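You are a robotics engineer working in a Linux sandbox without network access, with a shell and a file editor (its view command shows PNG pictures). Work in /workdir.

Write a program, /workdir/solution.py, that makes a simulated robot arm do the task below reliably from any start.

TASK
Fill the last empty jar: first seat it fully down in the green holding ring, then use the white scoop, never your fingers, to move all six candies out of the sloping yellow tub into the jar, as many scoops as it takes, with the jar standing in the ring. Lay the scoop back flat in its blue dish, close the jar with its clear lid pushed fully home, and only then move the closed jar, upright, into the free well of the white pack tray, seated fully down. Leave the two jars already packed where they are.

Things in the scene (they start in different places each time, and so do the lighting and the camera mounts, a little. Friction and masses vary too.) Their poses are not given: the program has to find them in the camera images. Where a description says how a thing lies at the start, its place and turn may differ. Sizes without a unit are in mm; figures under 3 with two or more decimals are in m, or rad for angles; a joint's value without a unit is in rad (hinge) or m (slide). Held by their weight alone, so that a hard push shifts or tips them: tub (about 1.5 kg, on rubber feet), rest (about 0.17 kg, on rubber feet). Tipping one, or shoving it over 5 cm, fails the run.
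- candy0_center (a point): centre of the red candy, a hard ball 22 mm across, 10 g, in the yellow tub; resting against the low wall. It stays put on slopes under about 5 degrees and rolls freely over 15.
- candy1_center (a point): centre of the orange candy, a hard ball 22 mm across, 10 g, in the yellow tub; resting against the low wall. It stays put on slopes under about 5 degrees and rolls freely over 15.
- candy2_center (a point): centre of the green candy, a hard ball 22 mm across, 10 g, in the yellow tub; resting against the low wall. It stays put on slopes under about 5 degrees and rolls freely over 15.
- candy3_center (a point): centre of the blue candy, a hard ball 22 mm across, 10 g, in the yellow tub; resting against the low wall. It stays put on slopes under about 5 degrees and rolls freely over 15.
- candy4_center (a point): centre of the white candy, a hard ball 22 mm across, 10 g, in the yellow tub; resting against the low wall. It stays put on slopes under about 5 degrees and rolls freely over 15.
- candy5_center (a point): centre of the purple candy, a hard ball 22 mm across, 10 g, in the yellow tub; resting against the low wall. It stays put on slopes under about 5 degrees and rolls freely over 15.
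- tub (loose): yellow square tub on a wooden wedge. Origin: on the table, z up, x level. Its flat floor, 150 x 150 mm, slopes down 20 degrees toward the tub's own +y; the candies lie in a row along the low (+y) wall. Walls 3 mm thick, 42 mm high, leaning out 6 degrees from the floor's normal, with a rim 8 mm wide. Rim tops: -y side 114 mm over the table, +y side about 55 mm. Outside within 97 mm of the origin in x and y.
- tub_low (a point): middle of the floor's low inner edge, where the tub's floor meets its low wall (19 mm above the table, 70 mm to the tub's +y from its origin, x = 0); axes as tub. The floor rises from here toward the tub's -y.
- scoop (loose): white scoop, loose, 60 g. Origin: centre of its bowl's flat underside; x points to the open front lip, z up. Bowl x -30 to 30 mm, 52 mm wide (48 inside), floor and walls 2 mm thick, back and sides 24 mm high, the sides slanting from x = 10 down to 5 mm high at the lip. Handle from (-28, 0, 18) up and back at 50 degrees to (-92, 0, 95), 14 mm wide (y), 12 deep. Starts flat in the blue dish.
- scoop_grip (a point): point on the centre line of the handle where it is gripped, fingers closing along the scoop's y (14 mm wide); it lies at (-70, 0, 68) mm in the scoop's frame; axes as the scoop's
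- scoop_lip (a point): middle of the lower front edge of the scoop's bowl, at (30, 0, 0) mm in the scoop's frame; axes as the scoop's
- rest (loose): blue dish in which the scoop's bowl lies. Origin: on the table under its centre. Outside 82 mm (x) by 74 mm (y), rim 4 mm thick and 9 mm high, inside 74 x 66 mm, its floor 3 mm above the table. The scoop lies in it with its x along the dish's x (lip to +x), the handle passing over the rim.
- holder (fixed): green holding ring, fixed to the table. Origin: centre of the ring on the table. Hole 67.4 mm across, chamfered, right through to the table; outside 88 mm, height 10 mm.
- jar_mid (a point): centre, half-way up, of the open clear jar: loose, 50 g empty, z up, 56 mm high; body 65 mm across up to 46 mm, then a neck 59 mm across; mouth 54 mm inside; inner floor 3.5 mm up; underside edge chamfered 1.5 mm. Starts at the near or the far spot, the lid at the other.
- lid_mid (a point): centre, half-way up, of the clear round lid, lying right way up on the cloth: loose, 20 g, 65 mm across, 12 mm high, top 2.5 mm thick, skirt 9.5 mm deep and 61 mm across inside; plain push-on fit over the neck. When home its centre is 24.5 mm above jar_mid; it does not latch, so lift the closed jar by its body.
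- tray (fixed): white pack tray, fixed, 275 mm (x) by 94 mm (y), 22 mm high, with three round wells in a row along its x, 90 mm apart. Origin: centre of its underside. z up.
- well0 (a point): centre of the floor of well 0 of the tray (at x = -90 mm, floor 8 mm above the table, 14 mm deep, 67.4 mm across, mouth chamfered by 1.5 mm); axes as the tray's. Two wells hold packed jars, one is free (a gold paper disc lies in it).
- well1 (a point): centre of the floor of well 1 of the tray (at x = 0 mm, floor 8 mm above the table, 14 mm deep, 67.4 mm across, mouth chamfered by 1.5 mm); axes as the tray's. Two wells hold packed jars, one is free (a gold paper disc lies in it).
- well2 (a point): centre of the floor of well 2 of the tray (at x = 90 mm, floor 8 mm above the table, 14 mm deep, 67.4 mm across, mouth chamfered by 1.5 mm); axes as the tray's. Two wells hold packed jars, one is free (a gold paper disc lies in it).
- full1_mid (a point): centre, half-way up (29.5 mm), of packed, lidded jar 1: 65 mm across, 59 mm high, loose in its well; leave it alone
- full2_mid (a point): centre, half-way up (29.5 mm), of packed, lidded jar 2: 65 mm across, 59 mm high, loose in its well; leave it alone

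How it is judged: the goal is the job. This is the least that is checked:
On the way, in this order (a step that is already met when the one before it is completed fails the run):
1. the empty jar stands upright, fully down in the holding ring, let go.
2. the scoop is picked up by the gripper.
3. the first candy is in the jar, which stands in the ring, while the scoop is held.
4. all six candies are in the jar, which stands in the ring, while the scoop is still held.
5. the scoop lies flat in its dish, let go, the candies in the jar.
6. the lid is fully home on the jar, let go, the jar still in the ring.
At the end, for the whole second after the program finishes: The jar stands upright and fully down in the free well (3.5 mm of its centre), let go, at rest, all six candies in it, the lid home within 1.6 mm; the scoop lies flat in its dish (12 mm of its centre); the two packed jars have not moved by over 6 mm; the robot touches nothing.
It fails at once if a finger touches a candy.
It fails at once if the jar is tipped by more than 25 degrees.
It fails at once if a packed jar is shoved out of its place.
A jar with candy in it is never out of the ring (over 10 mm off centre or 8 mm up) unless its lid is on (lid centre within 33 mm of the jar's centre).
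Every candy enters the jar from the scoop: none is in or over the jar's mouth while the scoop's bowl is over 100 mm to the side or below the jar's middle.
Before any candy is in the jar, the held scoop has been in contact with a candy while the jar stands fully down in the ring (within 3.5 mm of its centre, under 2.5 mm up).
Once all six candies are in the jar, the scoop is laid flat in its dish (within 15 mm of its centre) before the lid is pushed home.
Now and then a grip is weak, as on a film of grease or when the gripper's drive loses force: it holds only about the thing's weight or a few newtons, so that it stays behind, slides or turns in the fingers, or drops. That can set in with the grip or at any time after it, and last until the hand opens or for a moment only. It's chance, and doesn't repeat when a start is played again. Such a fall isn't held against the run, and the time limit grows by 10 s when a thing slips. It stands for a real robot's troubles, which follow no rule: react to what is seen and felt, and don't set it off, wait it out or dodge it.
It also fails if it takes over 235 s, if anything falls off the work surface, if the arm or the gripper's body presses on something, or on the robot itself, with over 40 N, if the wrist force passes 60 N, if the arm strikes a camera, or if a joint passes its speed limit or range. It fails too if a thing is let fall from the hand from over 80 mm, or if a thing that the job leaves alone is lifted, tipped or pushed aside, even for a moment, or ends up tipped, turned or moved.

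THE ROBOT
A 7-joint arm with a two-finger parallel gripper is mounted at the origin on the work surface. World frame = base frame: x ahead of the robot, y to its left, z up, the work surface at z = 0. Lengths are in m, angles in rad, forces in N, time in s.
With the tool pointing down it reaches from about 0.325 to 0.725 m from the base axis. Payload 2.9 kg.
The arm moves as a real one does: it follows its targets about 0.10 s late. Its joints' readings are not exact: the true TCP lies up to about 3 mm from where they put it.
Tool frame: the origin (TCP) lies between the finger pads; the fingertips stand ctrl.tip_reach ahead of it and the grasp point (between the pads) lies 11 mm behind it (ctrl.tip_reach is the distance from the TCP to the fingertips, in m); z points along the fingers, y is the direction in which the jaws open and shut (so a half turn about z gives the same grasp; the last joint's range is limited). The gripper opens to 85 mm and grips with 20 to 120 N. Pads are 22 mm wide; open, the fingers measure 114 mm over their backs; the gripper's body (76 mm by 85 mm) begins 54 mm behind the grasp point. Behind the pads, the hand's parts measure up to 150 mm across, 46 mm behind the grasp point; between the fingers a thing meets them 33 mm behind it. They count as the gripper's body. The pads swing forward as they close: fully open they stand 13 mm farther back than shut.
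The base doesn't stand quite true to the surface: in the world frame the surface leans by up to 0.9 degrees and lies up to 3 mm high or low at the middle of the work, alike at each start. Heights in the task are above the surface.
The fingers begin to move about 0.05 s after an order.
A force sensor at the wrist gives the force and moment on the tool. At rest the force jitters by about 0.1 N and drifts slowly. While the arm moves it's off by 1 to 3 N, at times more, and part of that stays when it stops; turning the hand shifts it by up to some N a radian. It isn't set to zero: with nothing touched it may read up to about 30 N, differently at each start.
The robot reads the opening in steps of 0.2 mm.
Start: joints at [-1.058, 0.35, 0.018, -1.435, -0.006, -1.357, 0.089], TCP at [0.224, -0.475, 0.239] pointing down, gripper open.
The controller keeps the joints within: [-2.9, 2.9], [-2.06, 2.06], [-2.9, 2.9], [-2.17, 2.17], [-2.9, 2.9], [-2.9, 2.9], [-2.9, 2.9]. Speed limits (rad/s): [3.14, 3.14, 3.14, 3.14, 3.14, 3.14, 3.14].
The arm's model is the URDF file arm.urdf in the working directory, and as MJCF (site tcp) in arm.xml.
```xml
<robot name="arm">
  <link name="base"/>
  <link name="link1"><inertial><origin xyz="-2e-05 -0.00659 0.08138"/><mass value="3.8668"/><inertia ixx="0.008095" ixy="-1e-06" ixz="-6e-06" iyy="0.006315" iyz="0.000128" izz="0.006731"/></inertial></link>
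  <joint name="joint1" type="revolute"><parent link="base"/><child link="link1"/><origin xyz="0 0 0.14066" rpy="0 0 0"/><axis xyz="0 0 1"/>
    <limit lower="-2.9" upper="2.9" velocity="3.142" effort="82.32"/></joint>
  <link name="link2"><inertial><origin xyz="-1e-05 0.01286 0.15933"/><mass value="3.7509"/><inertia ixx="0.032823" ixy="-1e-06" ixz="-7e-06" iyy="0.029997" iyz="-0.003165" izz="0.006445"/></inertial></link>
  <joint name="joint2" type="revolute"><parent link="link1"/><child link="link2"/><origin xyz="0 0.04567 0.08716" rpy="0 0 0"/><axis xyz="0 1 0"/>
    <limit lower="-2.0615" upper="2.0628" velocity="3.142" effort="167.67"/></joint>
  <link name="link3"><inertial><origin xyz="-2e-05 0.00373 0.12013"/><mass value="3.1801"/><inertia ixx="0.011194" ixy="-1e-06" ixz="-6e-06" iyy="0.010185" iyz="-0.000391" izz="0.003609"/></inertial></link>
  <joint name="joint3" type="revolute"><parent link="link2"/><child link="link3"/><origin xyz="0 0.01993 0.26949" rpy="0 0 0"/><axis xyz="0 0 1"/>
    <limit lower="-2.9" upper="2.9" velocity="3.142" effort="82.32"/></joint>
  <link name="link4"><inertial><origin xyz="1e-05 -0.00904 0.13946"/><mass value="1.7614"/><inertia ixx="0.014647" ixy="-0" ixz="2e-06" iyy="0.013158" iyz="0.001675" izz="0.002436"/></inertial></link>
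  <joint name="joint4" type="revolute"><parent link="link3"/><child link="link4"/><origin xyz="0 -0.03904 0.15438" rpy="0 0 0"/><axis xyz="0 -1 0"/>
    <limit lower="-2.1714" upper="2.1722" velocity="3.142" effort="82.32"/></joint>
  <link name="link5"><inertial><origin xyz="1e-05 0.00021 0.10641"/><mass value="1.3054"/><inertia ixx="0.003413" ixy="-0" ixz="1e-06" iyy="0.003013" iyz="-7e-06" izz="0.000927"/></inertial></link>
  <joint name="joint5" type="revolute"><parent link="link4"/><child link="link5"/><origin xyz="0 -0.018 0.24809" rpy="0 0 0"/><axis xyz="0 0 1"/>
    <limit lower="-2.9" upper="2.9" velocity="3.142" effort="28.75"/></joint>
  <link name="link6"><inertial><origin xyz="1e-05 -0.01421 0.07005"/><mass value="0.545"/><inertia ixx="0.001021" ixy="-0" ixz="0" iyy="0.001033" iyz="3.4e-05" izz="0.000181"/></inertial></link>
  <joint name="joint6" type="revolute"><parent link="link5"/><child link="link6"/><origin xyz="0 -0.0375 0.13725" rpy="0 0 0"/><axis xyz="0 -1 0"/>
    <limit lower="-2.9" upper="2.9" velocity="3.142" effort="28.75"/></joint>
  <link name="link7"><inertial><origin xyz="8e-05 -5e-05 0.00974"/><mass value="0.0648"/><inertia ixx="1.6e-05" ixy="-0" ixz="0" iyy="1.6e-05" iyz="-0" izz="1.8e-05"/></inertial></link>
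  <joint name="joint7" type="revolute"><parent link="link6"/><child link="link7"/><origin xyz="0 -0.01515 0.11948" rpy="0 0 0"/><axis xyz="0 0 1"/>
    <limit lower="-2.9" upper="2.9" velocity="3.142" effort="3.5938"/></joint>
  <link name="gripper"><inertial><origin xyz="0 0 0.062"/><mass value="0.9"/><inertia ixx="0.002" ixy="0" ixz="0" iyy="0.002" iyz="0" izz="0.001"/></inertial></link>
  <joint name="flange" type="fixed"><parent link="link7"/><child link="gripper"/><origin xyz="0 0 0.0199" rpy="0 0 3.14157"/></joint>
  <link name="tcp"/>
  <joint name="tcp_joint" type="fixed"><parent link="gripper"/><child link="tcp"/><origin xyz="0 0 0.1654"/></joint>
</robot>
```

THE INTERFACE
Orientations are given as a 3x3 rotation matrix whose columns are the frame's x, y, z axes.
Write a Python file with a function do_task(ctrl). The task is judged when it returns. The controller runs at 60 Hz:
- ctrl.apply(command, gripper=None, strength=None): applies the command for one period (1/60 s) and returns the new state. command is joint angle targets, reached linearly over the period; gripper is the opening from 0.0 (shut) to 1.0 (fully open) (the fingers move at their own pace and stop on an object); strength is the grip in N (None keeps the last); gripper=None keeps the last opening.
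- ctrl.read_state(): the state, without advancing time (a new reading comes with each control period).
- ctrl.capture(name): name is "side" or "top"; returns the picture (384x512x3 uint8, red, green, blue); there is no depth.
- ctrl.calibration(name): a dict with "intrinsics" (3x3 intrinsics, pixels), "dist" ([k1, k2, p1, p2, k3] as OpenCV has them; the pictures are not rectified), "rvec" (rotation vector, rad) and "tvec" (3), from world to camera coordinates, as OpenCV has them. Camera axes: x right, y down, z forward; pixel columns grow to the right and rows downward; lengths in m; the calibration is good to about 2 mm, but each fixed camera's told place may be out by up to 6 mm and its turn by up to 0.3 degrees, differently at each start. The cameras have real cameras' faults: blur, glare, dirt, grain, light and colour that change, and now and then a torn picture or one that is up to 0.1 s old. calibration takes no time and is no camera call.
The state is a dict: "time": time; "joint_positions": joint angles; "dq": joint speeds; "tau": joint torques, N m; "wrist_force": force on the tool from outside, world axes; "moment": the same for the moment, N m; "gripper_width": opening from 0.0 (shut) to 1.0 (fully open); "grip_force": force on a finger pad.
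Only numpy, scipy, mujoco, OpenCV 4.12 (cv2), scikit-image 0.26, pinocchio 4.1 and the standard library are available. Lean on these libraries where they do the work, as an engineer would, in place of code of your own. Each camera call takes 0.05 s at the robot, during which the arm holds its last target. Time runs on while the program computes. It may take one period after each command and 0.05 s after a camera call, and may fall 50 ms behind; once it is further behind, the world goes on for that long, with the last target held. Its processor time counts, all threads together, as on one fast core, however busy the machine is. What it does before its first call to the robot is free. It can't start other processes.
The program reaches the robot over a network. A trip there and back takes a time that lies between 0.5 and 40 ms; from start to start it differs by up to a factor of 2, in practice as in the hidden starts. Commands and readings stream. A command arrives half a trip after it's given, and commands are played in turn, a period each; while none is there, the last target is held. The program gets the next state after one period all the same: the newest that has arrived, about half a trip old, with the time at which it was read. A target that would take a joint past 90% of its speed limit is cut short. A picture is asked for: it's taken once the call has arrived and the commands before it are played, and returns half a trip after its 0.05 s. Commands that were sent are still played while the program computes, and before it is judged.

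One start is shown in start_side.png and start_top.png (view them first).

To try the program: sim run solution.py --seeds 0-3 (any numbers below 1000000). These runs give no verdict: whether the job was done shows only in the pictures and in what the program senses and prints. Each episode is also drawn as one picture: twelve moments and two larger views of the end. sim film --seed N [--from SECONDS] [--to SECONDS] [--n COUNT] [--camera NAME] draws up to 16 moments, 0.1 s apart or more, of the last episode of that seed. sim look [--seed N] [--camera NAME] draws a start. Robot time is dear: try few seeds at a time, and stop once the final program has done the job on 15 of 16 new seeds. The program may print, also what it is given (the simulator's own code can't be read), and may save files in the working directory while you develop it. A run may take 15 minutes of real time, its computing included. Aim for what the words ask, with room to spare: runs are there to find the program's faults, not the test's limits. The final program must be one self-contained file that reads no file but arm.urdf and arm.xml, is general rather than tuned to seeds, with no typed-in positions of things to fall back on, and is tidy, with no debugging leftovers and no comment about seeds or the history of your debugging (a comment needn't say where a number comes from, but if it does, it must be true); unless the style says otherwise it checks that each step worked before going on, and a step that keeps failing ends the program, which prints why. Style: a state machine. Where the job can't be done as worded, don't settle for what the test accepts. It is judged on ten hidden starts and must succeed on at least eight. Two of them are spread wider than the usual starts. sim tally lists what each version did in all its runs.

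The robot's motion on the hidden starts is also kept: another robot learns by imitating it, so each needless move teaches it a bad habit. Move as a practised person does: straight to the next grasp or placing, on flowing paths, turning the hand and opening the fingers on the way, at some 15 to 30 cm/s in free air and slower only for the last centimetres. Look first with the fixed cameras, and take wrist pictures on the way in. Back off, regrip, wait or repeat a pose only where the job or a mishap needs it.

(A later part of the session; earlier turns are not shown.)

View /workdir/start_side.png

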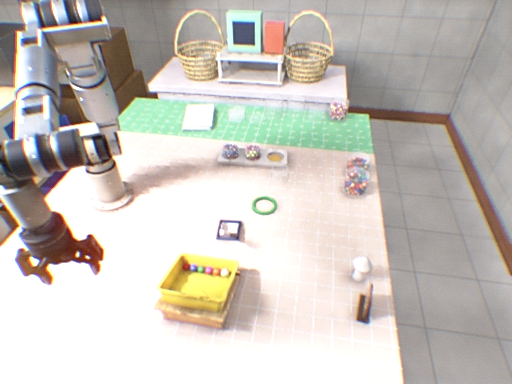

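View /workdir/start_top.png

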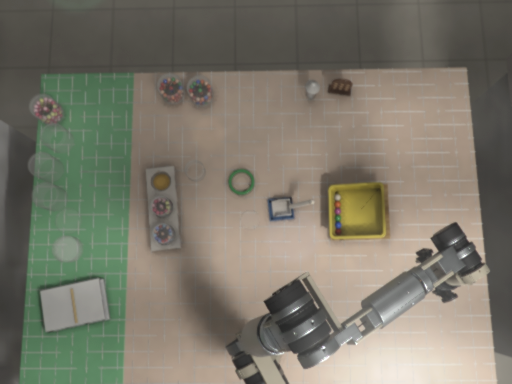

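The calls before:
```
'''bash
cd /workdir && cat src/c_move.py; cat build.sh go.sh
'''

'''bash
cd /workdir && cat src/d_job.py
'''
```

```text
# ---------------------------------------------------------------------------------------------
# Moving
# ---------------------------------------------------------------------------------------------
PERIOD = 1 / 60
FAST, NEAR, FEEL = 0.28, 0.08, 0.015        # m/s: in free air, close to things, into contact
ACCELERATION = 1.0
TURN_COST = np.array([1, 1, 1, 0.17, 0.3, 0.3])     # path length per m and per rad of a pose
SENSOR_HEIGHT = 185 * MM                    # of the wrist sensor in the hand frame
KNOCK = 20.0                                # N
UP = np.array([0.0, 0.0, 1.0])


@dataclass
class Via:
    """A pose to pass. Speed and opening hold on the way to it; `blend` rounds the corner at it."""
    pose: np.ndarray
    speed: float = FAST
    blend: float = 0.1
    opening: float = None


def shifted(pose, offset):
    return pose + np.r_[offset, np.zeros(6 - len(offset))]


def raised(pose, dz):
    return shifted(pose, dz * UP)


def at_height(pose, z):
    return raised(pose, z - pose[2])


def timed_path(start, vias):
    """Poses, one per period, along the rounded path, each with the Via that it leads to."""
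    corners = np.array([start] + [via.pose for via in vias]) * TURN_COST
    points, legs = [corners[:1]], [0]
    u = np.linspace(0, 1, 40)[:, None]
    for i in range(1, len(vias)):
        a, b = (d * min(0.5, vias[i - 1].blend / (np.linalg.norm(d) + 1e-9))
                for d in corners[[i - 1, i + 1]] - corners[i])
        points.append(corners[i] + a * (1 - u) ** 2 + b * u ** 2)
        legs += list(np.where(np.linalg.norm(a) * (1 - u) ** 2 > np.linalg.norm(b) * u ** 2, i - 1, i).ravel())
    points, legs = np.vstack(points + [corners[-1:]]), np.array(legs + [len(vias) - 1])
    length = np.r_[0, np.cumsum(np.linalg.norm(np.diff(points, axis=0), axis=1) + 1e-9)]
    s, ds = np.linspace(0, length[-1], int(length[-1] / MM) + 5, retstep=True)
    legs = legs[np.minimum(np.searchsorted(length, s), len(legs) - 1)]
    points = np.stack([np.interp(s, length, column) for column in points.T], axis=1)
    bend = np.linalg.norm(np.gradient(np.gradient(points, ds, axis=0), ds, axis=0), axis=1)
    bend = ndimage.uniform_filter1d(bend, 5)
    squared = np.minimum(np.array([via.speed for via in vias])[legs] ** 2, ACCELERATION / (bend + 1e-6))
    squared[[0, -1]] = 0
    ramp = 2 * ACCELERATION * s
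    squared = np.minimum(np.minimum.accumulate(squared - ramp) + ramp,
                         np.minimum.accumulate((squared + ramp)[::-1])[::-1] - ramp)
    speed = np.sqrt(np.maximum(squared, 0))
    times = np.r_[0, np.cumsum(2 * ds / (speed[1:] + speed[:-1]))]
    progress = np.interp(np.arange(-3 * PERIOD, times[-1] + 5 * PERIOD, PERIOD), times, s)
    progress = ndimage.uniform_filter1d(progress, 11, mode="nearest")
    poses = np.stack([np.interp(progress, s, column) for column in points.T], axis=1) / TURN_COST
    return zip(poses, (vias[leg] for leg in legs[np.round(progress / ds).astype(int)]))


def hand_underside(opening):
    """Points under everything of the hand, in the hand frame."""
    half, tip = opening / 2 / MM, finger_setback(opening) / MM - 8
    tiers = [(11, half + 15, tip), (16, half + 32, tip + 41), (20, 75, tip + 55), (38, 43, 65)]
    return np.vstack([underside((-x, x), (-y, y), z) for x, y, z in tiers])


class Relief:
    """Height map of the things in the way."""

    def __init__(self, pieces):
        self.heights = np.full(PLAN.xy.shape[:2], -2 * MM, np.float32)
        for piece in sorted(pieces, key=lambda p: p[:, 2].max()):
            cells = np.round((piece[:, 1::-1] - PLAN.origin[::-1]) / PLAN.step).astype(np.int32)
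            cv2.fillConvexPoly(self.heights, cv2.convexHull(cells), float(piece[:, 2].max()))
        self.grown = {}

    def lowest(self, poses, body, margin=0.0):
        """For each pose, the height below which the body's points come within `margin` beside a thing."""
        size = 2 * round(margin / PLAN.step) + 1
        if size not in self.grown:
            self.grown[size] = cv2.dilate(self.heights, cv2.getStructuringElement(cv2.MORPH_ELLIPSE, (size, size)))
        poses = np.array(poses)
        x, y, z = np.moveaxis(Rotation.from_euler("ZYX", poses[:, 3:]).as_matrix() @ body.T, 1, 0)
        cells = [((along + poses[:, [i]] - PLAN.origin[i]) / PLAN.step + 0.5).astype(int)
                 for i, along in enumerate((x, y))]
        return np.max(self.grown[size].flat[np.ravel_multi_index(cells, self.heights.shape, "clip")] - z, axis=1)

    def roomiest(self, poses, body):
        """The first of the poses that has ample room, or else the first with the most room there is."""
        for margin in (12.5 * MM, 10 * MM, 7.5 * MM, 5 * MM, 2.5 * MM):
            room = np.array(poses)[:, 2] - self.lowest(poses, body, margin)
            if room.max() > 3 * MM:
                return poses[np.argmax(room > 3 * MM)]
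        return poses[np.argmax(room)]

    def clearing(self, near, radius):
        """The nearest place, well within reach, with this much bare cloth around it."""
        room = ndimage.distance_transform_edt(self.heights < 0) * PLAN.step
        handy = np.abs(PLAN.distance((0, 0)) - 0.54) < 0.13
        return PLAN.peak(10 * np.minimum(room, radius) - PLAN.distance(near) + 10 * handy)[0]

    def arch(self, start, end, body):
        """A low arch that takes the body from over one pose to over another, turning on the way.
        It bends round a tall thing where that is shorter than climbing over it."""
        span = end[:2] - start[:2]
        length = np.linalg.norm(span) + 1e-9

        def course(share, bow):
            poses = start + np.outer(share, end - start)
            poses[:, 3:] = start[3:] + np.outer(np.interp(share, [0, 0.75, 1], [0, 0.9, 1]), (end - start)[3:])
            poses[:, :2] += np.outer(4 * share * (1 - share) * bow, [-span[1], span[0]])
            return poses

        share, options = np.linspace(0.001, 1, int(length / (12 * MM)) + 6), []
        for bow in (0, -0.15, 0.15, -0.3, 0.3):
            needed = self.lowest(course(share, bow), body, 15 * MM) + 7 * MM
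            first = max(start[2], needed[0]) + np.arange(0, 0.15, 2 * MM)
            last = np.maximum(np.max((needed - np.outer(first, 1 - share)) / share, axis=1), end[2])
            cost = first + last + 0.5 * np.maximum(first, last) + 2.7 * length * bow ** 2 + 0.1 * abs(bow)
            options.append((cost.min(), bow, first[cost.argmin()], last[cost.argmin()]))
        _, bow, first, last = min(options)
        poses = course(np.array([0, 0, 0.25, 0.5, 0.75, 1, 1]), bow)
        crown = np.clip(0.12 * length, 2 * MM, 18 * MM)
        poses[:, 2] = np.r_[first, np.linspace(first, last, 5) + crown, last]
        return [Via(pose) for pose in poses]


class Arm:
    """Moves a steered frame, which is the hand's own or that of the thing in it, through poses
    (x, y, z, yaw, pitch, roll), watching the wrist force and the grip all the while."""

    def __init__(self, ctrl):
        self.model = mujoco.MjModel.from_xml_path("arm.xml")
        self.data = mujoco.MjData(self.model)
        self.ctrl, self.state = ctrl, ctrl.read_state()
        self.joints = np.array(self.state["joint_positions"], float)
        self.hand_in_steered = np.eye(4)
        self.pose = pose_of(self.hand_frame())
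        self.wanted_opening, self.strength = FULL_OPENING, 40.0
        self.firm_grip = None       # opening and pad force to watch over, and the leeway of the opening
        self.stride = np.zeros(6)   # the last period's change of pose
        self.readings = deque([self.reading()], maxlen=6)
        self.zero = self.reading()

    @property
    def opening(self):
        return self.state["gripper_width"] * FULL_OPENING

    def reading(self):
        return np.r_[self.state["wrist_force"], self.state["moment"]]

    def wrench(self, samples=1):
        return np.mean(list(self.readings)[-samples:], axis=0) - self.zero

    def hand_frame(self, joints=None):
        self.data.qpos[:] = self.state["joint_positions"] if joints is None else joints
        mujoco.mj_kinematics(self.model, self.data)
        T = np.eye(4)
        T[:3, :3], T[:3, 3] = self.data.site_xmat[0].reshape(3, 3) * [1, -1, -1], self.data.site_xpos[0]
        return BASE @ T

    def aimed_hand(self):
        return frame(*self.pose) @ self.hand_in_steered

    def position(self):
        """Where the steered frame is now, which lags behind self.pose."""
        return (self.hand_frame() @ np.linalg.inv(self.hand_in_steered))[:3, 3]

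    def bulk(self):
        """Convex pieces that enclose the arm, to tell what it hides."""
        hand = self.hand_frame()
        ball = np.vstack([disc(1, 0)[::2], disc(0.7, -0.75, 0.75)[::4]])
        axes = moved(BASE, self.data.xpos[1:])
        links = [(0, 1, 85), (1, 2, 85), (2, 3, 95), (3, 4, 70), (4, 5, 80), (5, 6, 50), (6, 7, 45)]
        return ([np.vstack([axes[a] + ball * r, axes[b] + ball * r]) for a, b, r in links]
                + sum(placed(hand, hand_shape(self.opening)), []))

    def steer(self, steered=None):
        """From now on move the given frame, as if fixed to the hand, or the hand itself."""
        hand = self.aimed_hand()
        steered = hand if steered is None else steered
        self.pose, self.hand_in_steered = pose_of(steered), np.linalg.inv(steered) @ hand

    def steers_hand(self):
        return np.allclose(self.hand_in_steered, np.eye(4))

    def underside(self, opening=None):
        return moved(self.hand_in_steered, hand_underside(opening or self.opening))

    def solve(self, hand, joints, rounds=2):
        """Joint angles for a hand frame. The spare freedom keeps the elbow up and off the limits."""
        J, limits = np.zeros((6, 7)), self.model.jnt_range[:, 1] - 0.03
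        for _ in range(rounds):
            now = self.hand_frame(joints)
            mujoco.mj_comPos(self.model, self.data)
            mujoco.mj_jacSite(self.model, self.data, J[:3], J[3:], 0)
            turn = cv2.Rodrigues(hand[:3, :3] @ now[:3, :3].T)[0].ravel()
            error = (np.array([hand[:3, 3] - now[:3, 3], turn]) @ BASE[:3, :3]).ravel()
            error[3:], J[3:] = 0.1 * error[3:], 0.1 * J[3:]
            ease = np.clip((limits - np.abs(joints)) / 0.08, 0.02, 1) ** 2 * [1, 1, 0.3, 1, 1, 1, 1]
            drift = np.array([0, 0, -0.02 * joints[2], 0, 0, 0, 0])
            step = drift + ease * (J.T @ np.linalg.solve(J * ease @ J.T + 2e-5 * np.eye(6), error - J @ drift))
            joints = np.clip(joints + step / max(1, np.abs(step).max() / 0.3), -limits, limits)
        return joints

    def can_reach(self, hand):
        bearing = np.arctan2(hand[1, 3], hand[0, 3])
        joints = self.solve(hand, np.r_[bearing, 0.4, 0, -1.6, 0, -1.1, wrapped(bearing - pose_of(hand)[3])], 20)
        return np.abs(self.hand_frame(joints) - hand).max() < 3e-3 and joints[5] < -0.3 and abs(joints[6]) < 2.75

    def unwound(self, pose, period=2 * np.pi):
        """The pose with its yaw changed by whole periods, to the nearest that the last joint can make."""
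        swing = np.arctan2(pose[1], pose[0]) - np.arctan2(self.pose[1], self.pose[0])
        turns = wrapped(pose[3] - self.pose[3], period) + period * np.arange(-1, 2)
        turn = min(turns, key=lambda t: abs(t) + 100 * max(abs(self.joints[6] + swing - t) - 2.7, 0))
        return np.r_[pose[:3], self.pose[3] + turn, pose[4:]]

    def step(self, pose, in_contact=False):
        """One control period. Out of contact the wrist sensor's zero follows its drift."""
        self.stride, self.pose = pose - self.pose, pose
        change = self.solve(self.aimed_hand(), self.joints) - self.joints
        self.joints = self.joints + change / max(1, np.abs(change).max() / (2.2 * PERIOD))
        self.state = self.ctrl.apply(self.joints, self.wanted_opening / FULL_OPENING, self.strength)
        self.readings.append(self.reading())
        if not in_contact:
            self.zero += np.clip(self.wrench(), -3, 3) * PERIOD / 0.35
        if self.firm_grip:
            opening, force, leeway = self.firm_grip
            if abs(self.opening - opening) > leeway or self.state["grip_force"] < 0.85 * force:
                if DEBUG: print("   slip", self.state["time"], self.firm_grip, self.opening, self.state["grip_force"])
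                self.firm_grip = None
                self.brake()
                raise Trouble("the grip is slipping")

    def wait(self, seconds, in_contact=False):
        for _ in range(round(seconds / PERIOD)):
            self.step(self.pose, in_contact)

    def brake(self):
        for stride in np.outer(np.linspace(0.9, 0, 8), self.stride):
            self.step(self.pose + stride, in_contact=True)

    def halt(self):
        """Drop the part of the commanded motion that the arm has not made yet."""
        self.pose = np.r_[self.position(), self.pose[3:]]

    def follow(self, vias, feel_on=False):
        """Move through the vias. With `feel_on`, arrive still sinking slowly, to go on by touch."""
        run_out = [Via(raised(vias[-1].pose, -5 * MM), FEEL)] if feel_on else []
        for count, (pose, via) in enumerate(timed_path(self.pose, vias + run_out)):
            if feel_on and via is run_out[0]:
                return
            if via.opening is not None:
                self.wanted_opening = via.opening
            self.step(pose, in_contact=count < 18)
            if count > 18 and np.linalg.norm(self.wrench(2)[:3]) > KNOCK:
                self.halt()
                self.wait(0.2, in_contact=True)
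                raise Trouble("the hand ran into something")

    def touch_down(self, lowest, force=1.8, speed=FEEL):
        """Sink until something is felt. Returns whether that happened above `lowest`."""
        while self.pose[2] > lowest:
            push = self.wrench(2)[2]
            if push > force:
                self.halt()
                return True
            self.step(raised(self.pose, -speed * PERIOD), in_contact=push > 0.4 * force)
        return False

    def grip(self, width, strength, leeway):
        """Close the fingers on a thing that should be this wide, and start watching the grip."""
        self.wanted_opening, self.strength = 0.0, strength
        openings = deque(maxlen=7)
        for count in range(90):
            self.step(self.pose, in_contact=True)
            openings.append(self.opening)
            if count > 14 and np.ptp(openings) < 0.3 * MM:
                break
        if DEBUG: print("   gripped", round(self.opening / MM, 1), round(self.state["grip_force"], 1), self.wrench(3).round(2))
        if not self.holds(width):
            raise Trouble(f"the fingers closed to {self.opening / MM:.0f} mm, not {width / MM:.0f} mm")
        if self.state["grip_force"] < 0.85 * strength:
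            raise Trouble("the grip is weak")
        self.firm_grip = self.opening, self.state["grip_force"], leeway

    def holds(self, width):
        """Whether the fingers are closed on a thing this wide. They read a little less under load."""
        return self.wanted_opening == 0 and -5.5 * MM < self.opening - width < 2 * MM

    def set_opening(self, opening):
        self.wanted_opening = opening
        for _ in range(60):
            if abs(self.opening - opening) < 2 * MM:
                break
            self.step(self.pose)

    def release(self, opening):
        """Open the fingers, and go on as soon as they are clear of the thing."""
        self.firm_grip, self.wanted_opening = None, opening
        clear = min(self.opening + 8 * MM, opening - 1 * MM)
        for _ in range(60):
            if self.opening > clear:
                break
            self.step(self.pose, in_contact=True)
        self.steer()

    def press(self, xy, mouth, lowest, force):
        """Sink over xy, giving way sideways, until something bears `force`. Above the height
        `mouth` it waits for the arm's sway to die down."""
        borne, aim = 0, np.array(xy)
        for count in range(260):
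            push, place = self.wrench(2)[:3], self.position()
            give = np.sign(push[:2]) * np.clip(np.abs(push[:2]) - 1.5, 0, 8) * 0.8 * MM
            aim += give * PERIOD
            error = aim - place[:2]
            free = push[2] < 1.5 and not give.any()
            sink = FEEL if push[2] < 1.5 else (force - push[2]) * 0.4 * MM
            if free and count < 70 and mouth + MM < self.pose[2] < mouth + 4 * MM:
                sink *= np.interp(np.linalg.norm(error), [0.5 * MM, 1.1 * MM], [1, 0.15])
            centring = np.clip(4 * error, -0.005, 0.005) * free
            self.step(shifted(self.pose, np.r_[give + centring, -sink] * PERIOD),
                      in_contact=not free or place[2] < mouth + MM)
            borne = borne + 1 if push[2] > 0.7 * force else 0
            if borne >= 8 or self.pose[2] < lowest:
                break

    def slide(self, along, normal, distance):
        """Glide lightly over a surface up to a stop expected at `distance`. Returns whether it came."""
        start = self.pose[:3]
        while (gone := along @ (self.pose[:3] - start)) < distance + 10 * MM:
            push = self.wrench(2)[:3]
            if -along @ push > 1.8 + 0.45 * max(normal @ push, 0):
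                self.halt()
                return True
            speed = np.interp(gone, [0, 2 * MM, distance - 8 * MM, distance - 3 * MM], [FEEL, 0.04, 0.04, FEEL])
            give = np.clip((normal @ push - 1.5) * 1.5 * MM, -0.003, 0.01)
            self.step(shifted(self.pose, (along * speed + normal * give) * PERIOD), in_contact=True)
        return False

    def contact_side(self):
        """Level offset from the steered frame to where the force on it acts."""
        force, moment = np.split(self.wrench(6), 2)
        moment = moment + np.cross(moved(self.hand_frame(), [0, 0, SENSOR_HEIGHT]) - self.position(), force)
        return np.array([-moment[1], moment[0]]) / max(force[2], 1.0)


cd /workdir; cat src/[a-e]_*.py > solution.py
cat solution.py src/z_dev.py > dev.py
python3 lint.py
cd /workdir; sim run dev.py --seeds $1 | python3 ren.py r > last.txt; grep -v '^      jar \|drawn\|printed\|^    \[\|gripped\|  hand \[\| offset ' last.txt | sed 's/(forces smoothed.*limit)//'
```

```text
# ---------------------------------------------------------------------------------------------
# The job
# ---------------------------------------------------------------------------------------------
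TIME_LIMIT = 228.0
MOST_FAILURES = 6                               # of any one step
MOST_SCOOPFULS = 14
LIP = frame(30 * MM)                            # in the scoop's frame
SCOOP_GRASP = frame(-72 * MM, 0, 64 * MM, np.pi)    # the hand in the scoop's frame
HANDLE_WIDTH = 14 * MM
SCOOP_OPENING = 34 * MM
ROUND_UNDERSIDE = np.vstack([disc(r, 0)[::2] for r in (12, 32.5)])
JAR_TIP_HEIGHT = 20 * MM                        # of the fingertips over the held jar's underside
LID_TIP_HEIGHT = 2.5 * MM
DIG_PITCH, CARRY_PITCH, POUR_PITCH = 25 * DEG, -13 * DEG, 28 * DEG
BROADSIDE = -90 * DEG                           # the hand's yaw at which the side camera sees it best
OUTER_LANE = 46 * MM


def best_lane(candies):
    """Where across the tub the scoop takes two candies, meets none head-on with its side walls,
    and leaves the others in pairs."""
    lanes = np.arange(-OUTER_LANE, OUTER_LANE + MM / 2, MM)
    beside = (candies[:, 0] - lanes[:, None]) / MM
    off = np.sort(np.abs(beside), axis=1)
    taken = np.interp(off[:, :2], [0, 7, 13, 21, 25], [1.1, 1.08, 1, 0.8, 0]).sum(1)
    struck = np.interp(off, [18, 25, 35], [0, 0.8, 0]).sum(1)
    left_odd = np.sum(beside > 25, axis=1) % 2 + np.sum(beside < -25, axis=1) % 2
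    return lanes[np.argmax(taken - struck - 0.4 * left_odd + 5 * np.abs(lanes) + 5 * (off[:, 0] < 22))]


class Job:
    """The state machine. Each state is a method that does one step, checks it, and returns the
    next state. A step that goes wrong raises Trouble, which leads to that step's remedy."""

    def __init__(self, ctrl):
        self.arm = Arm(ctrl)
        self.scene = Scene(ctrl, self.arm)
        self.tip_reach = ctrl.tip_reach
        self.scoop = None               # its frame, when it was last at rest
        self.taken_from = None          # hand pose of the last grasp
        self.candies = {}               # those in the tub
        self.scoopfuls = 0
        self.lane = None                # of the scoopful now in the scoop
        self.way_out = []               # of the tub, up its wall
        self.lip_doubt = 0.0            # extra room for a scoop picked up from an awkward place
        self.heights = {"jar": 0.0, "lid": 0.0}     # of their undersides

    def run(self):
        remedies = {self.take_jar: self.regain_jar, self.seat_jar: self.regain_jar,
                    self.take_scoop: self.regain_scoop, self.dig: self.regain_scoop,
                    self.pour: self.regain_scoop, self.lay_scoop: self.regain_scoop,
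                    self.take_lid: self.regain_lid, self.close_jar: self.regain_lid,
                    self.take_full_jar: self.regain_full_jar, self.pack_jar: self.regain_full_jar}
        state, failures = self.survey, Counter()
        while state:
            name = state.__name__
            print(f"{self.arm.state['time']:5.1f} s  {name}")
            if self.arm.state["time"] > TIME_LIMIT:
                return print(f"Stopped: no time is left for {name}.")
            try:
                state = state()
            except Trouble as trouble:
                failures[name] += 1
                if failures[name] >= MOST_FAILURES:
                    return print(f"Stopped: {name} keeps failing: {trouble}.")
                print(f"         {trouble}")
                state = remedies.get(state, state)
        return print("Done: the jar is filled, closed and packed.")

    # ----- The steps of the job -----

    def survey(self):
        self.candies = self.scene.candies_in_tub(self.scene.survey(), expected=range(6))
        if len(self.candies) < 5:
            raise Trouble(f"only {len(self.candies)} candies are to be seen")
        self.scoop = self.scene.at("dish") @ frame(z=DISH_FLOOR)
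        return self.take_jar

    def take_jar(self):
        xy = self.scene.xy
        yaw = BROADSIDE
        if self.heights["jar"] > 0:     # it leans on the ring: closing along the lean sets it upright
            yaw = np.arctan2(*(xy["jar"] - xy["ring"])[::-1]) + np.pi / 2
        self.take_round("jar", JAR_TIP_HEIGHT, yaw)
        return self.seat_jar

    def seat_jar(self):
        arm, xy, relief = self.arm, self.scene.xy, self.relief("jar")
        seat = at_height(self.round_grasp(xy["ring"], JAR_TIP_HEIGHT, relief, arm.pose[3]), 0)
        felt_home = self.fit(seat, RING_HEIGHT, relief, force=8)
        across = heading(seat[3] + np.pi / 2)   # only across the jaws is its place in the hand exact
        self.place("jar", xy["ring"] + across * (across @ (arm.position()[:2] - xy["ring"])))
        arm.release(FULL_OPENING)
        if not felt_home and not self.top_is_at(JAR_HEIGHT, opening=50 * MM):
            raise Trouble("the jar is not down in the ring")
        return self.take_scoop

    def take_scoop(self):
        arm = self.arm
        grasp, usable = self.scoop_grasp()
        self.reach(pose_of(grasp), SCOOP_OPENING, 40 * MM)
        arm.grip(HANDLE_WIDTH, strength=100, leeway=1.5 * MM)
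        self.scene.sight_hand()
        in_hand = np.linalg.inv(arm.hand_frame()) @ self.scoop
        if not usable:
            self.set_down_scoop(in_hand)
            return self.regain_scoop
        in_hand[1, 3] = 0       # the jaws have centred it
        arm.steer(frame(*arm.pose) @ in_hand @ LIP)
        self.way_out = [Via(raised(arm.pose, 12 * MM), NEAR)]
        if self.lane is not None:       # it may still hold candies
            self.way_out.append(Via(np.r_[raised(arm.pose, 45 * MM)[:4], CARRY_PITCH, 0], 0.2))
            return self.pour
        return self.dig if self.candies else self.lay_scoop

    def dig(self):
        """Set the lip on the tub's floor behind the candies and run it under them to the low wall."""
        arm, candies = self.arm, np.array(list(self.candies.values()))
        floor = self.scene.at("tub") @ TUB_FLOOR
        downhill, normal = floor[:3, 1], floor[:3, 2]
        lane = best_lane(candies)
        behind = candies[np.abs(candies[:, 0] - lane) < 40 * MM, 1].min(initial=-CANDY_RADIUS) - 21 * MM

        def lip(y, z, pitch=DIG_PITCH):
            point = moved(floor, [lane, y, z])
            return arm.unwound(np.r_[point, self.scene.yaw["tub"] + np.pi / 2, pitch, 0])

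        entry = lip(behind, 4 * MM + self.lip_doubt)
        arm.follow(self.scoop_path(raised(entry, 25 * MM)) + [Via(entry, NEAR)], feel_on=True)
        if not arm.touch_down(entry[2] - 11 * MM - 2 * self.lip_doubt):
            raise Trouble("the scoop does not meet the tub's floor")
        early = normal @ (arm.pose - lip(0, 0))[:3]
        arm.steer(frame(*shifted(arm.pose, -early * normal)))       # the touch tells where the lip really is
        if not arm.slide(downhill, normal, downhill @ (lip(0, 0) - arm.pose)[:3]):
            raise Trouble("the scoop does not meet the tub's wall")
        stop = downhill @ (arm.pose - lip(0, 0))[:3]
        if DEBUG: print("   lane %.0f stop %.1f floor %.1f" % (lane / MM, stop / MM, early / MM), arm.wrench(2))
        if self.lip_doubt:
            arm.steer(frame(*shifted(arm.pose, -stop * downhill)))
            stop = 0.0
        self.lane, self.lip_doubt = lane, 0.0
        self.way_out = [Via(lip(stop + (z * np.tan(6 * DEG) - 1.2) * MM, z * MM, pitch * DEG), 0.22)
                        for z, pitch in ((2, 25), (8, 21), (28, 0), (39, -8), (50, -12))]
        return self.pour

    def pour(self):
        """Rise along the wall while levelling out, carry the candies to the jar and tip them in."""
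        arm, scene = self.arm, self.scene
        yaw = np.pi / 2 + scene.yaw["tub"] / 2
        height = JAR_HEIGHT + 5 * MM + self.lip_doubt
        spout = arm.unwound(np.r_[scene.xy["jar"] - 14 * MM * heading(yaw), height, yaw, POUR_PITCH, 0])
        over = np.r_[raised(spout, 17 * MM)[:4], CARRY_PITCH, 0]
        arm.follow(self.scoop_path(over) + [Via(spout, 0.22)])
        arm.wait(0.35)
        self.way_out = [Via(raised(arm.pose, 3 * MM))]
        return self.check_candies

    def check_candies(self):
        """See what is left in the tub. Once it is empty, all six are in the jar unless one was spilt."""
        pictures = self.scene.pictures()
        self.count_candies(pictures)
        self.lane = None
        if self.candies:
            self.scoopfuls += 1
            if self.scoopfuls > MOST_SCOOPFULS:
                raise Trouble("the last candies will not come out of the tub")
            return self.dig
        if self.scene.stray_candy(pictures, frame(*self.arm.pose) @ np.linalg.inv(LIP)) is not None:
            raise Trouble("a candy lies on the cloth, where the scoop cannot get under it")
        return self.lay_scoop

    def lay_scoop(self):
        arm = self.arm
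        self.scoop = self.scene.at("dish") @ frame(z=DISH_FLOOR)
        rest = arm.unwound(pose_of(self.scoop @ LIP))
        arm.follow(self.scoop_path(raised(rest, 24 * MM)) + [Via(raised(rest, 10 * MM), NEAR)], feel_on=True)
        arm.press(rest[:2], rest[2] + 6 * MM, rest[2] - 7 * MM, force=3)
        off = arm.position() - rest[:3]
        if DEBUG: print("   laid", off / MM)
        if abs(off[2]) > 3.5 * MM:
            raise Trouble("the scoop does not lie flat in the dish")
        arm.release(SCOOP_OPENING)
        return self.take_lid

    def take_lid(self):
        at_jar = self.round_grasp(self.scene.xy["jar"], LID_HOME + LID_TIP_HEIGHT, self.relief("jar", "lid"))
        self.take_round("lid", LID_TIP_HEIGHT, at_jar[3])
        return self.close_jar

    def close_jar(self):
        arm, xy = self.arm, self.scene.xy
        seat = self.round_grasp(xy["jar"], JAR_TIP_HEIGHT, self.relief("jar", "lid"), arm.pose[3])
        felt_home = self.fit(at_height(seat, LID_HOME), 9.5 * MM, self.relief("lid"), force=6, is_cap=True)
        self.place("jar", (xy["jar"] + arm.position()[:2]) / 2)
        self.place("lid", xy["jar"], LID_HOME)
        arm.release(FULL_OPENING)
        if not felt_home and not self.top_is_at(CLOSED_HEIGHT):
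            raise Trouble("the lid is not home")
        return self.take_full_jar

    def take_full_jar(self):
        arm, xy = self.arm, self.scene.xy["jar"]
        grasp = self.round_grasp(xy, self.heights["jar"] + JAR_TIP_HEIGHT, self.relief("jar", "lid"), arm.pose[3])
        self.reach(grasp, FULL_OPENING, 30 * MM)
        arm.steer(frame(*at_height(grasp, self.heights["jar"])))
        arm.grip(2 * JAR_RADIUS, strength=60, leeway=0.55 * MM)
        return self.pack_jar

    def pack_jar(self):
        arm, scene, relief = self.arm, self.scene, self.relief("jar", "lid")
        seat = self.round_grasp(scene.xy["well"], WELL_FLOOR + JAR_TIP_HEIGHT, relief, scene.yaw["well"])
        felt_home = self.fit(at_height(seat, WELL_FLOOR), TRAY_HEIGHT - WELL_FLOOR, relief, force=8)
        self.place("jar", arm.position()[:2], WELL_FLOOR)
        self.place("lid", scene.xy["jar"], WELL_FLOOR + LID_HOME)
        arm.release(FULL_OPENING)
        if not felt_home and not self.top_is_at(WELL_FLOOR + CLOSED_HEIGHT):
            raise Trouble("the jar is not down in the well")
        arm.follow([Via(at_height(arm.pose, WELL_FLOOR + CLOSED_HEIGHT + 35 * MM))])
        return None

    # ----- The remedies -----

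    def regain_jar(self):
        scene = self.scene
        if not self.set_down_round("jar", JAR_TIP_HEIGHT):
            pictures, near = self.look_from_aside()
            scene.find_jar(scene.changes(pictures), near & scene.free_cloth("tub"))
            self.heights["jar"] = self.leaning_height("jar")
        return self.take_jar

    def regain_lid(self):
        scene = self.scene
        if self.set_down_round("lid", LID_TIP_HEIGHT):
            return self.take_lid
        if np.linalg.norm(self.arm.pose[:2] - scene.xy["jar"]) < 45 * MM:      # it may have landed on the jar
            proud = self.feel_top(CLOSED_HEIGHT) - CLOSED_HEIGHT
            if proud > -2 * MM:
                self.place("lid", scene.xy["jar"], LID_HOME + proud)
                return self.take_full_jar if proud < 1.3 * MM else self.take_lid
        pictures, near = self.look_from_aside()
        scene.find_lid(scene.changes(pictures), near & scene.free_cloth("tub", "jar"))
        self.heights["lid"] = self.leaning_height("lid")
        return self.take_lid

    def regain_full_jar(self):
        scene = self.scene
        travelled = np.linalg.norm(self.arm.aimed_hand()[:3, 3] - self.taken_from[:3])
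        held = self.set_down_round("jar", JAR_TIP_HEIGHT)
        if held and travelled < 7 * MM:     # too little for the lid to have come off
            return self.take_full_jar
        if not held:
            self.place("jar", scene.find_full_jar(*self.look_from_aside()))
            self.place("lid", scene.xy["jar"])
            self.heights["jar"] = self.leaning_height("jar", "lid")
        proud = self.feel_top(CLOSED_HEIGHT, highest=CLOSED_HEIGHT + 2 * self.heights["jar"]) - CLOSED_HEIGHT
        if np.linalg.norm(scene.xy["jar"] - scene.xy["ring"]) < 5 * MM and not -2 * MM < proud < 1.3 * MM:
            self.heights["jar"] = 0.0
            return self.regain_lid
        self.heights["jar"] = max(proud, 0)
        self.place("lid", scene.xy["jar"], LID_HOME + proud)
        return self.take_full_jar

    def regain_scoop(self):
        arm, scene = self.arm, self.scene
        arm.firm_grip = None
        arm.wait(0.15, in_contact=True)
        lost_at = self.scoop if arm.steers_hand() else frame(*arm.pose) @ np.linalg.inv(LIP)
        if arm.holds(HANDLE_WIDTH):
            gone = np.linalg.norm(arm.aimed_hand()[:3, 3] - self.taken_from[:3])
            if gone < 25 * MM:      # it has hardly left its place
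                arm.steer()
                arm.follow([Via(arm.unwound(self.taken_from), 0.04)])
                if gone < 12 * MM:
                    arm.release(SCOOP_OPENING)
                    return self.take_scoop
            else:
                if self.lane is not None and arm.pose[4] > 3 * DEG:     # let the candies finish rolling off
                    arm.follow([Via(np.r_[raised(arm.pose, 3 * MM)[:4], POUR_PITCH, 0], 0.2)])
                    arm.wait(0.3, in_contact=True)
                self.set_down_scoop(np.linalg.inv(arm.aimed_hand()) @ lost_at)
                lost_at = self.scoop
        arm.release(SCOOP_OPENING)
        pictures, _ = self.look_from_aside()
        self.scoop = scene.find_scoop(pictures, lost_at, self.relief("scoop", "candies", hollow=True))
        flat = self.scoop[2, 2] > np.cos(0.01 * DEG)
        self.lip_doubt = 2 * MM if flat else 6 * MM
        if flat:
            self.count_candies(pictures)
            in_dish = np.linalg.norm(self.scoop[:2, 3] - scene.xy["dish"]) < 6 * MM
            if in_dish and not self.candies and self.lane is None:
                return self.take_lid
        elif pose_of(self.scoop)[4] > 15 * DEG:     # nothing has stayed in it
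            self.lane = None
        return self.take_scoop

    # ----- What the steps share -----

    def place(self, thing, xy, height=0.0):
        self.scene.forget(thing)
        self.scene.xy[thing], self.heights[thing] = xy, height

    def leaning_height(self, thing, *with_it):
        """About how high a round thing's underside is where it has fallen, one side on whatever is there."""
        pose = np.r_[self.scene.xy[thing], 0, 0, 0, 0]
        return max(self.relief(thing, "scoop", *with_it).lowest([pose], 0.9 * ROUND_UNDERSIDE)[0], 0) / 2

    def count_candies(self, pictures):
        untouched = [colour for colour, xy in self.candies.items()
                     if self.lane is None or abs(xy[0] - self.lane) > 30 * MM]
        self.candies = self.scene.candies_in_tub(pictures, expected=untouched)
        if DEBUG: print("   candies", {k: (v / MM).round().tolist() for k, v in self.candies.items()})

    def relief(self, *without, hollow=False):
        middle = 90 * self.scene.tray_middle
        rim = [(-88, -79), (79, 88)] if hollow else [(-88, 88)]
        tub = ([box(xs, [y, y + 5], [42]) for xs in rim for y in range(-160, 10, 5)]
               + [box([-88, 88], ys, [42]) for ys in ((-163, -154), (4, 13))]
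               + [box([-97, 97], [y, y + 5], [0]) for y in range(-175, 25, 5)]
               + [disc(11, 19, x=x / MM, y=y / MM) for x, y in self.candies.values() if "candies" not in without])
        dish = ([box([-41, 41], [-37, 37], [3 if hollow else 9])] + [box([x], [-37, 37], [9]) for x in (-40, 40)]
                + [box([-41, 41], [y], [9]) for y in (-36, 36)])
        things = {
            "tub": [moved(TUB_FLOOR, piece) for piece in tub],
            "well": [box([middle - 138, middle + 138], [-47, 47], [22])]
            + [disc(32.5, 67, x=middle + x) for x in (-90, 0, 90) if middle + x],
            "ring": [disc(44, 10)], "dish": dish,
            "jar": [disc(32.5, 58 + self.heights["jar"] / MM)], "lid": [disc(32.5, 12 + self.heights["lid"] / MM)]}
        pieces = [moved(T, p) for t in things if t not in without for T in [self.scene.at(t)] for p in things[t]]
        if "scoop" not in without:
            pieces += [moved(self.scoop, p) for p in BOWL + HANDLE_SLICES]
        return Relief(pieces)

    def tcp_height(self, tip_height, opening=2 * JAR_RADIUS):
        return tip_height + self.tip_reach - finger_setback(opening)

    def round_grasp(self, xy, tip_height, relief, yaw=BROADSIDE):
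        """A hand pose around a round thing, turned from `yaw` no more than the neighbours demand."""
        poses = [self.arm.unwound(np.r_[xy, self.tcp_height(tip_height), yaw + turn * DEG, 0, 0], np.pi)
                 for turn in sorted(range(-90, 91, 6), key=abs)]
        return relief.roomiest(poses, hand_underside(FULL_OPENING))

    def path_over(self, pose, opening):
        """Vias for the empty hand to a pose, the fingers taking their opening on the way."""
        arm = self.arm
        vias = self.relief().arch(arm.pose, pose, np.vstack([hand_underside(opening), hand_underside(arm.wanted_opening)]))
        if vias[-2].pose[2] < vias[0].pose[2] < arm.pose[2] + MM:   # starting high and clear: no need to rise
            vias = vias[2:]
        vias[-4].opening = opening
        return vias

    def reach(self, grasp, opening, depth):
        """Take the empty hand to a grasp, coming down the last `depth` along its own axis."""
        arm = self.arm
        self.taken_from = grasp = arm.unwound(grasp)
        if np.linalg.norm((grasp - arm.pose)[:2]) < 10 * MM:      # already around it, or right over it
            if arm.wanted_opening != opening:
                arm.follow([Via(raised(arm.pose, 8 * MM), NEAR)])
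                arm.set_opening(opening)
            arm.follow([Via(grasp, 0.045)])
        else:
            over = np.r_[moved(frame(*grasp), depth * UP), grasp[3:]]
            arm.follow(self.path_over(over, opening) + [Via((over + grasp) / 2, 0.15), Via(grasp, NEAR)])

    def take_round(self, thing, tip_height, yaw):
        arm, scene, height = self.arm, self.scene, self.heights[thing]
        others = self.relief("jar", "lid") if height > TRAY_HEIGHT else self.relief(thing)
        grasp = self.round_grasp(scene.xy[thing], height + tip_height, others, yaw)
        self.reach(grasp, FULL_OPENING, 30 * MM)
        arm.grip(2 * JAR_RADIUS, strength=40, leeway=0.55 * MM)
        scene.sight_hand()
        hand, along_pads = arm.position()[:2], heading(grasp[3])
        if DEBUG: print("   offset", (scene.xy[thing] - hand) / MM, "yaw", round(grasp[3] / DEG))
        arm.steer(frame(*grasp[:2] + along_pads * (along_pads @ (scene.xy[thing] - hand)), height, grasp[3]))

    def scoop_path(self, end):
        body = np.vstack([self.arm.underside(), SCOOP_POINTS - LIP[:3, 3]])
        return self.way_out + self.relief("scoop").arch(self.way_out[-1].pose, end, body)

    def fit(self, seat, depth, relief, force, is_cap=False):
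        """Carry the held round thing over its seat and feel it down the last `depth`. Where it
        lands on an edge, the wrist's moment tells which way it is off.

        Returns True if it stopped at the right height, False if it is in but that height is in doubt.
        """
        arm, mouth = self.arm, raised(seat, depth)
        lifted = raised(arm.pose, 10 * MM)
        arch = relief.arch(lifted, raised(mouth, 12 * MM), np.vstack([arm.underside(), ROUND_UNDERSIDE]))
        arm.follow([Via(lifted, NEAR)] + arch + [Via(raised(mouth, 5 * MM), NEAR)], feel_on=True)
        arm.firm_grip, aim, stops = None, seat[:2], []
        for _ in range(7):
            arm.press(aim, seat[2] + (stops[-1] if stops else depth), seat[2] - 4.5 * MM, force)
            place, side = arm.position(), arm.contact_side()
            stops.append(place[2] - seat[2])
            if DEBUG: print("   left", round(stops[-1] / MM, 2), "xy", (place[:2] - seat[:2]) / MM, "side", side / MM, arm.wrench(6))
            if stops[-1] < 2.2 * MM:
                return stops[-1] > -1.5 * MM and arm.holds(2 * JAR_RADIUS)
            if len(stops) > 2 and max(stops[-3:]) < depth - 3 * MM:
                return False
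            step = 2.5 * MM if stops[-1] > depth - 3 * MM and not is_cap else 1.4 * MM
            aim = place[:2] + step * side / np.linalg.norm(side) * (1 if is_cap else -1)
            lifted = np.r_[place + 8 * MM * UP, seat[3:]]
            arm.follow([Via(lifted, NEAR), Via(np.r_[aim, lifted[2:]], NEAR)])
        raise Trouble("it does not go down into its seat")

    def feel_top(self, expected, opening=16 * MM, highest=0.0):
        """Press on the jar's top with the fingertips, and return the height at which they meet it."""
        arm = self.arm
        z = self.tcp_height(max(expected, highest) + 14 * MM, opening)
        over = arm.unwound(np.r_[self.scene.xy["jar"], z, arm.pose[3], 0, 0])
        over[3] = self.round_grasp(over[:2], JAR_TIP_HEIGHT + self.heights["jar"], self.relief("jar", "lid"), over[3])[3]
        close_by = np.linalg.norm((over - arm.pose)[:2]) < 8 * MM
        arm.follow([Via(over)] if close_by else self.path_over(over, opening) + [Via(over, 0.15)])
        arm.set_opening(opening)
        arm.press(over[:2], z, self.tcp_height(expected - 6 * MM, opening), force=6)
        top = arm.position()[2] - self.tcp_height(0, opening)
        if DEBUG: print("   top", (top - expected) / MM)
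        return top

    def top_is_at(self, height, opening=16 * MM):
        return -2 * MM < self.feel_top(height, opening) - height < 1.3 * MM

    def set_down_round(self, thing, tip_height):
        """Let go after a mishap, first setting the thing down if it is still in the fingers: where
        it came from if it has hardly left, or else on bare cloth. Returns whether it was."""
        arm = self.arm
        arm.firm_grip = None
        arm.wait(0.15, in_contact=True)
        offset = arm.position()[:2] - arm.hand_frame()[:2, 3]
        arm.steer()
        down = arm.unwound(self.taken_from)
        hardly_left = np.linalg.norm((down - arm.pose)[:2]) < 20 * MM
        if arm.holds(2 * JAR_RADIUS) and hardly_left:
            arm.follow([Via(at_height(down, arm.pose[2]), NEAR)])
        elif arm.holds(2 * JAR_RADIUS):
            relief = self.relief(thing, "lid") if self.heights["lid"] else self.relief(thing)
            down = np.r_[relief.clearing(arm.pose[:2], 60 * MM), self.tcp_height(tip_height), arm.pose[3:]]
            sagging = ROUND_UNDERSIDE - (down[2] + tip_height / 2) * UP
            arm.follow(relief.arch(arm.pose, raised(down, tip_height + 5 * MM), np.vstack([arm.underside(), sagging])))
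        if arm.holds(2 * JAR_RADIUS):
            arm.touch_down(down[2], force=4, speed=0.022)
        held = arm.holds(2 * JAR_RADIUS)
        if held and not hardly_left:
            self.place(thing, arm.position()[:2] + offset)
        arm.release(FULL_OPENING)
        return held

    def scoop_grasp(self):
        """The hand frame in which to take the scoop as it lies, and whether one can scoop with it."""
        arm, relief, body = self.arm, self.relief("scoop", hollow=True), hand_underside(SCOOP_OPENING)
        pads, along_handle = SCOOP_GRASP @ frame(z=11 * MM), frame(pitch=40 * DEG)
        options = []
        for spin, swing, back in product((0, 90, -90), range(-90, 91, 15), (0, 5, 10)):
            grasp = (self.scoop @ pads @ along_handle @ frame(yaw=spin * DEG) @ frame(pitch=(swing - 40) * DEG)
                     @ frame(z=(back - 11) * MM))
            usable = spin == 0 and -15 <= swing <= 0 and back <= 5
            tilt = np.arccos(min(grasp[2, 2], 1)) / DEG
            if tilt < 50:
                cramped = max(relief.lowest([pose_of(grasp)], body)[0] + 2 * MM - grasp[2, 3], 0) / MM
                options.append((0.5 * tilt + 0.6 * abs(swing) + 2 * back + 5 * cramped - 40 * usable, grasp, usable))
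        for _, grasp, usable in sorted(options, key=lambda option: option[0])[:15]:
            for hand in (grasp, grasp @ frame(yaw=np.pi)):
                if arm.can_reach(hand):
                    if DEBUG: print("   grasp", pose_of(np.linalg.inv(self.scoop) @ hand) / ([MM] * 3 + [DEG] * 3), usable, round(_))
                    return hand, usable
        raise Trouble("the scoop lies where the hand cannot take it")

    def set_down_scoop(self, in_hand):
        """Stand the scoop on bare cloth, as upright as the hand can hold it, and let go.
        Room is left for it to be hanging lip down."""
        arm, relief = self.arm, self.relief("scoop")
        arm.steer()
        hand = Rotation.from_euler("ZYX", arm.pose[3:])
        righting = Rotation.align_vectors([UP], [hand.apply(in_hand[:3, 2])])[0].as_rotvec()
        turned = [Rotation.from_rotvec(righting * share) * hand for share in np.linspace(1, 0, 11)]
        down = np.r_[0, 0, 0, next((r for r in turned if r.apply(UP)[2] > 0.55), hand).as_euler("ZYX")]
        scoop = frame(*down) @ in_hand
        down[:2] = relief.clearing(arm.pose[:2] + scoop[:2, 3] / 3, 90 * MM) - scoop[:2, 3] / 3
        down[2] = -moved(scoop, SCOOP_POINTS)[:, 2].min()
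        down = arm.unwound(down)
        self.scoop = frame(*down) @ in_hand
        hanging = np.vstack([moved(in_hand, SCOOP_POINTS), underside((-60, 60), (-26, 26), -120)])
        arm.follow(relief.arch(arm.pose, at_height(down, 130 * MM), hanging))
        if arm.holds(HANDLE_WIDTH):
            arm.touch_down(down[2] - 3 * MM, force=3, speed=0.04)
        arm.release(SCOOP_OPENING)

    def look_from_aside(self):
        """Swing the empty hand out of both cameras' view of where it is, and take pictures.
        Returns them and the part of the plan around that place."""
        arm = self.arm
        place = arm.pose[:2]
        bearing = np.arctan2(place[1], place[0]) + 0.65
        if bearing > 1.5:
            bearing -= 2.2
        aside = arm.unwound(np.r_[0.45 * heading(bearing), 0.2, bearing - np.pi / 2, 0, 0], np.pi)
        out = np.r_[moved(frame(*arm.pose), 45 * MM * UP), arm.pose[3:]]
        arm.follow([Via(out, 0.15), Via(at_height(out, max(out[2], 0.19))), Via(aside)])
        arm.wait(0.2)
        return self.scene.pictures(3), PLAN.distance(place) < 0.25


def do_task(ctrl):
    Job(ctrl).run()
```

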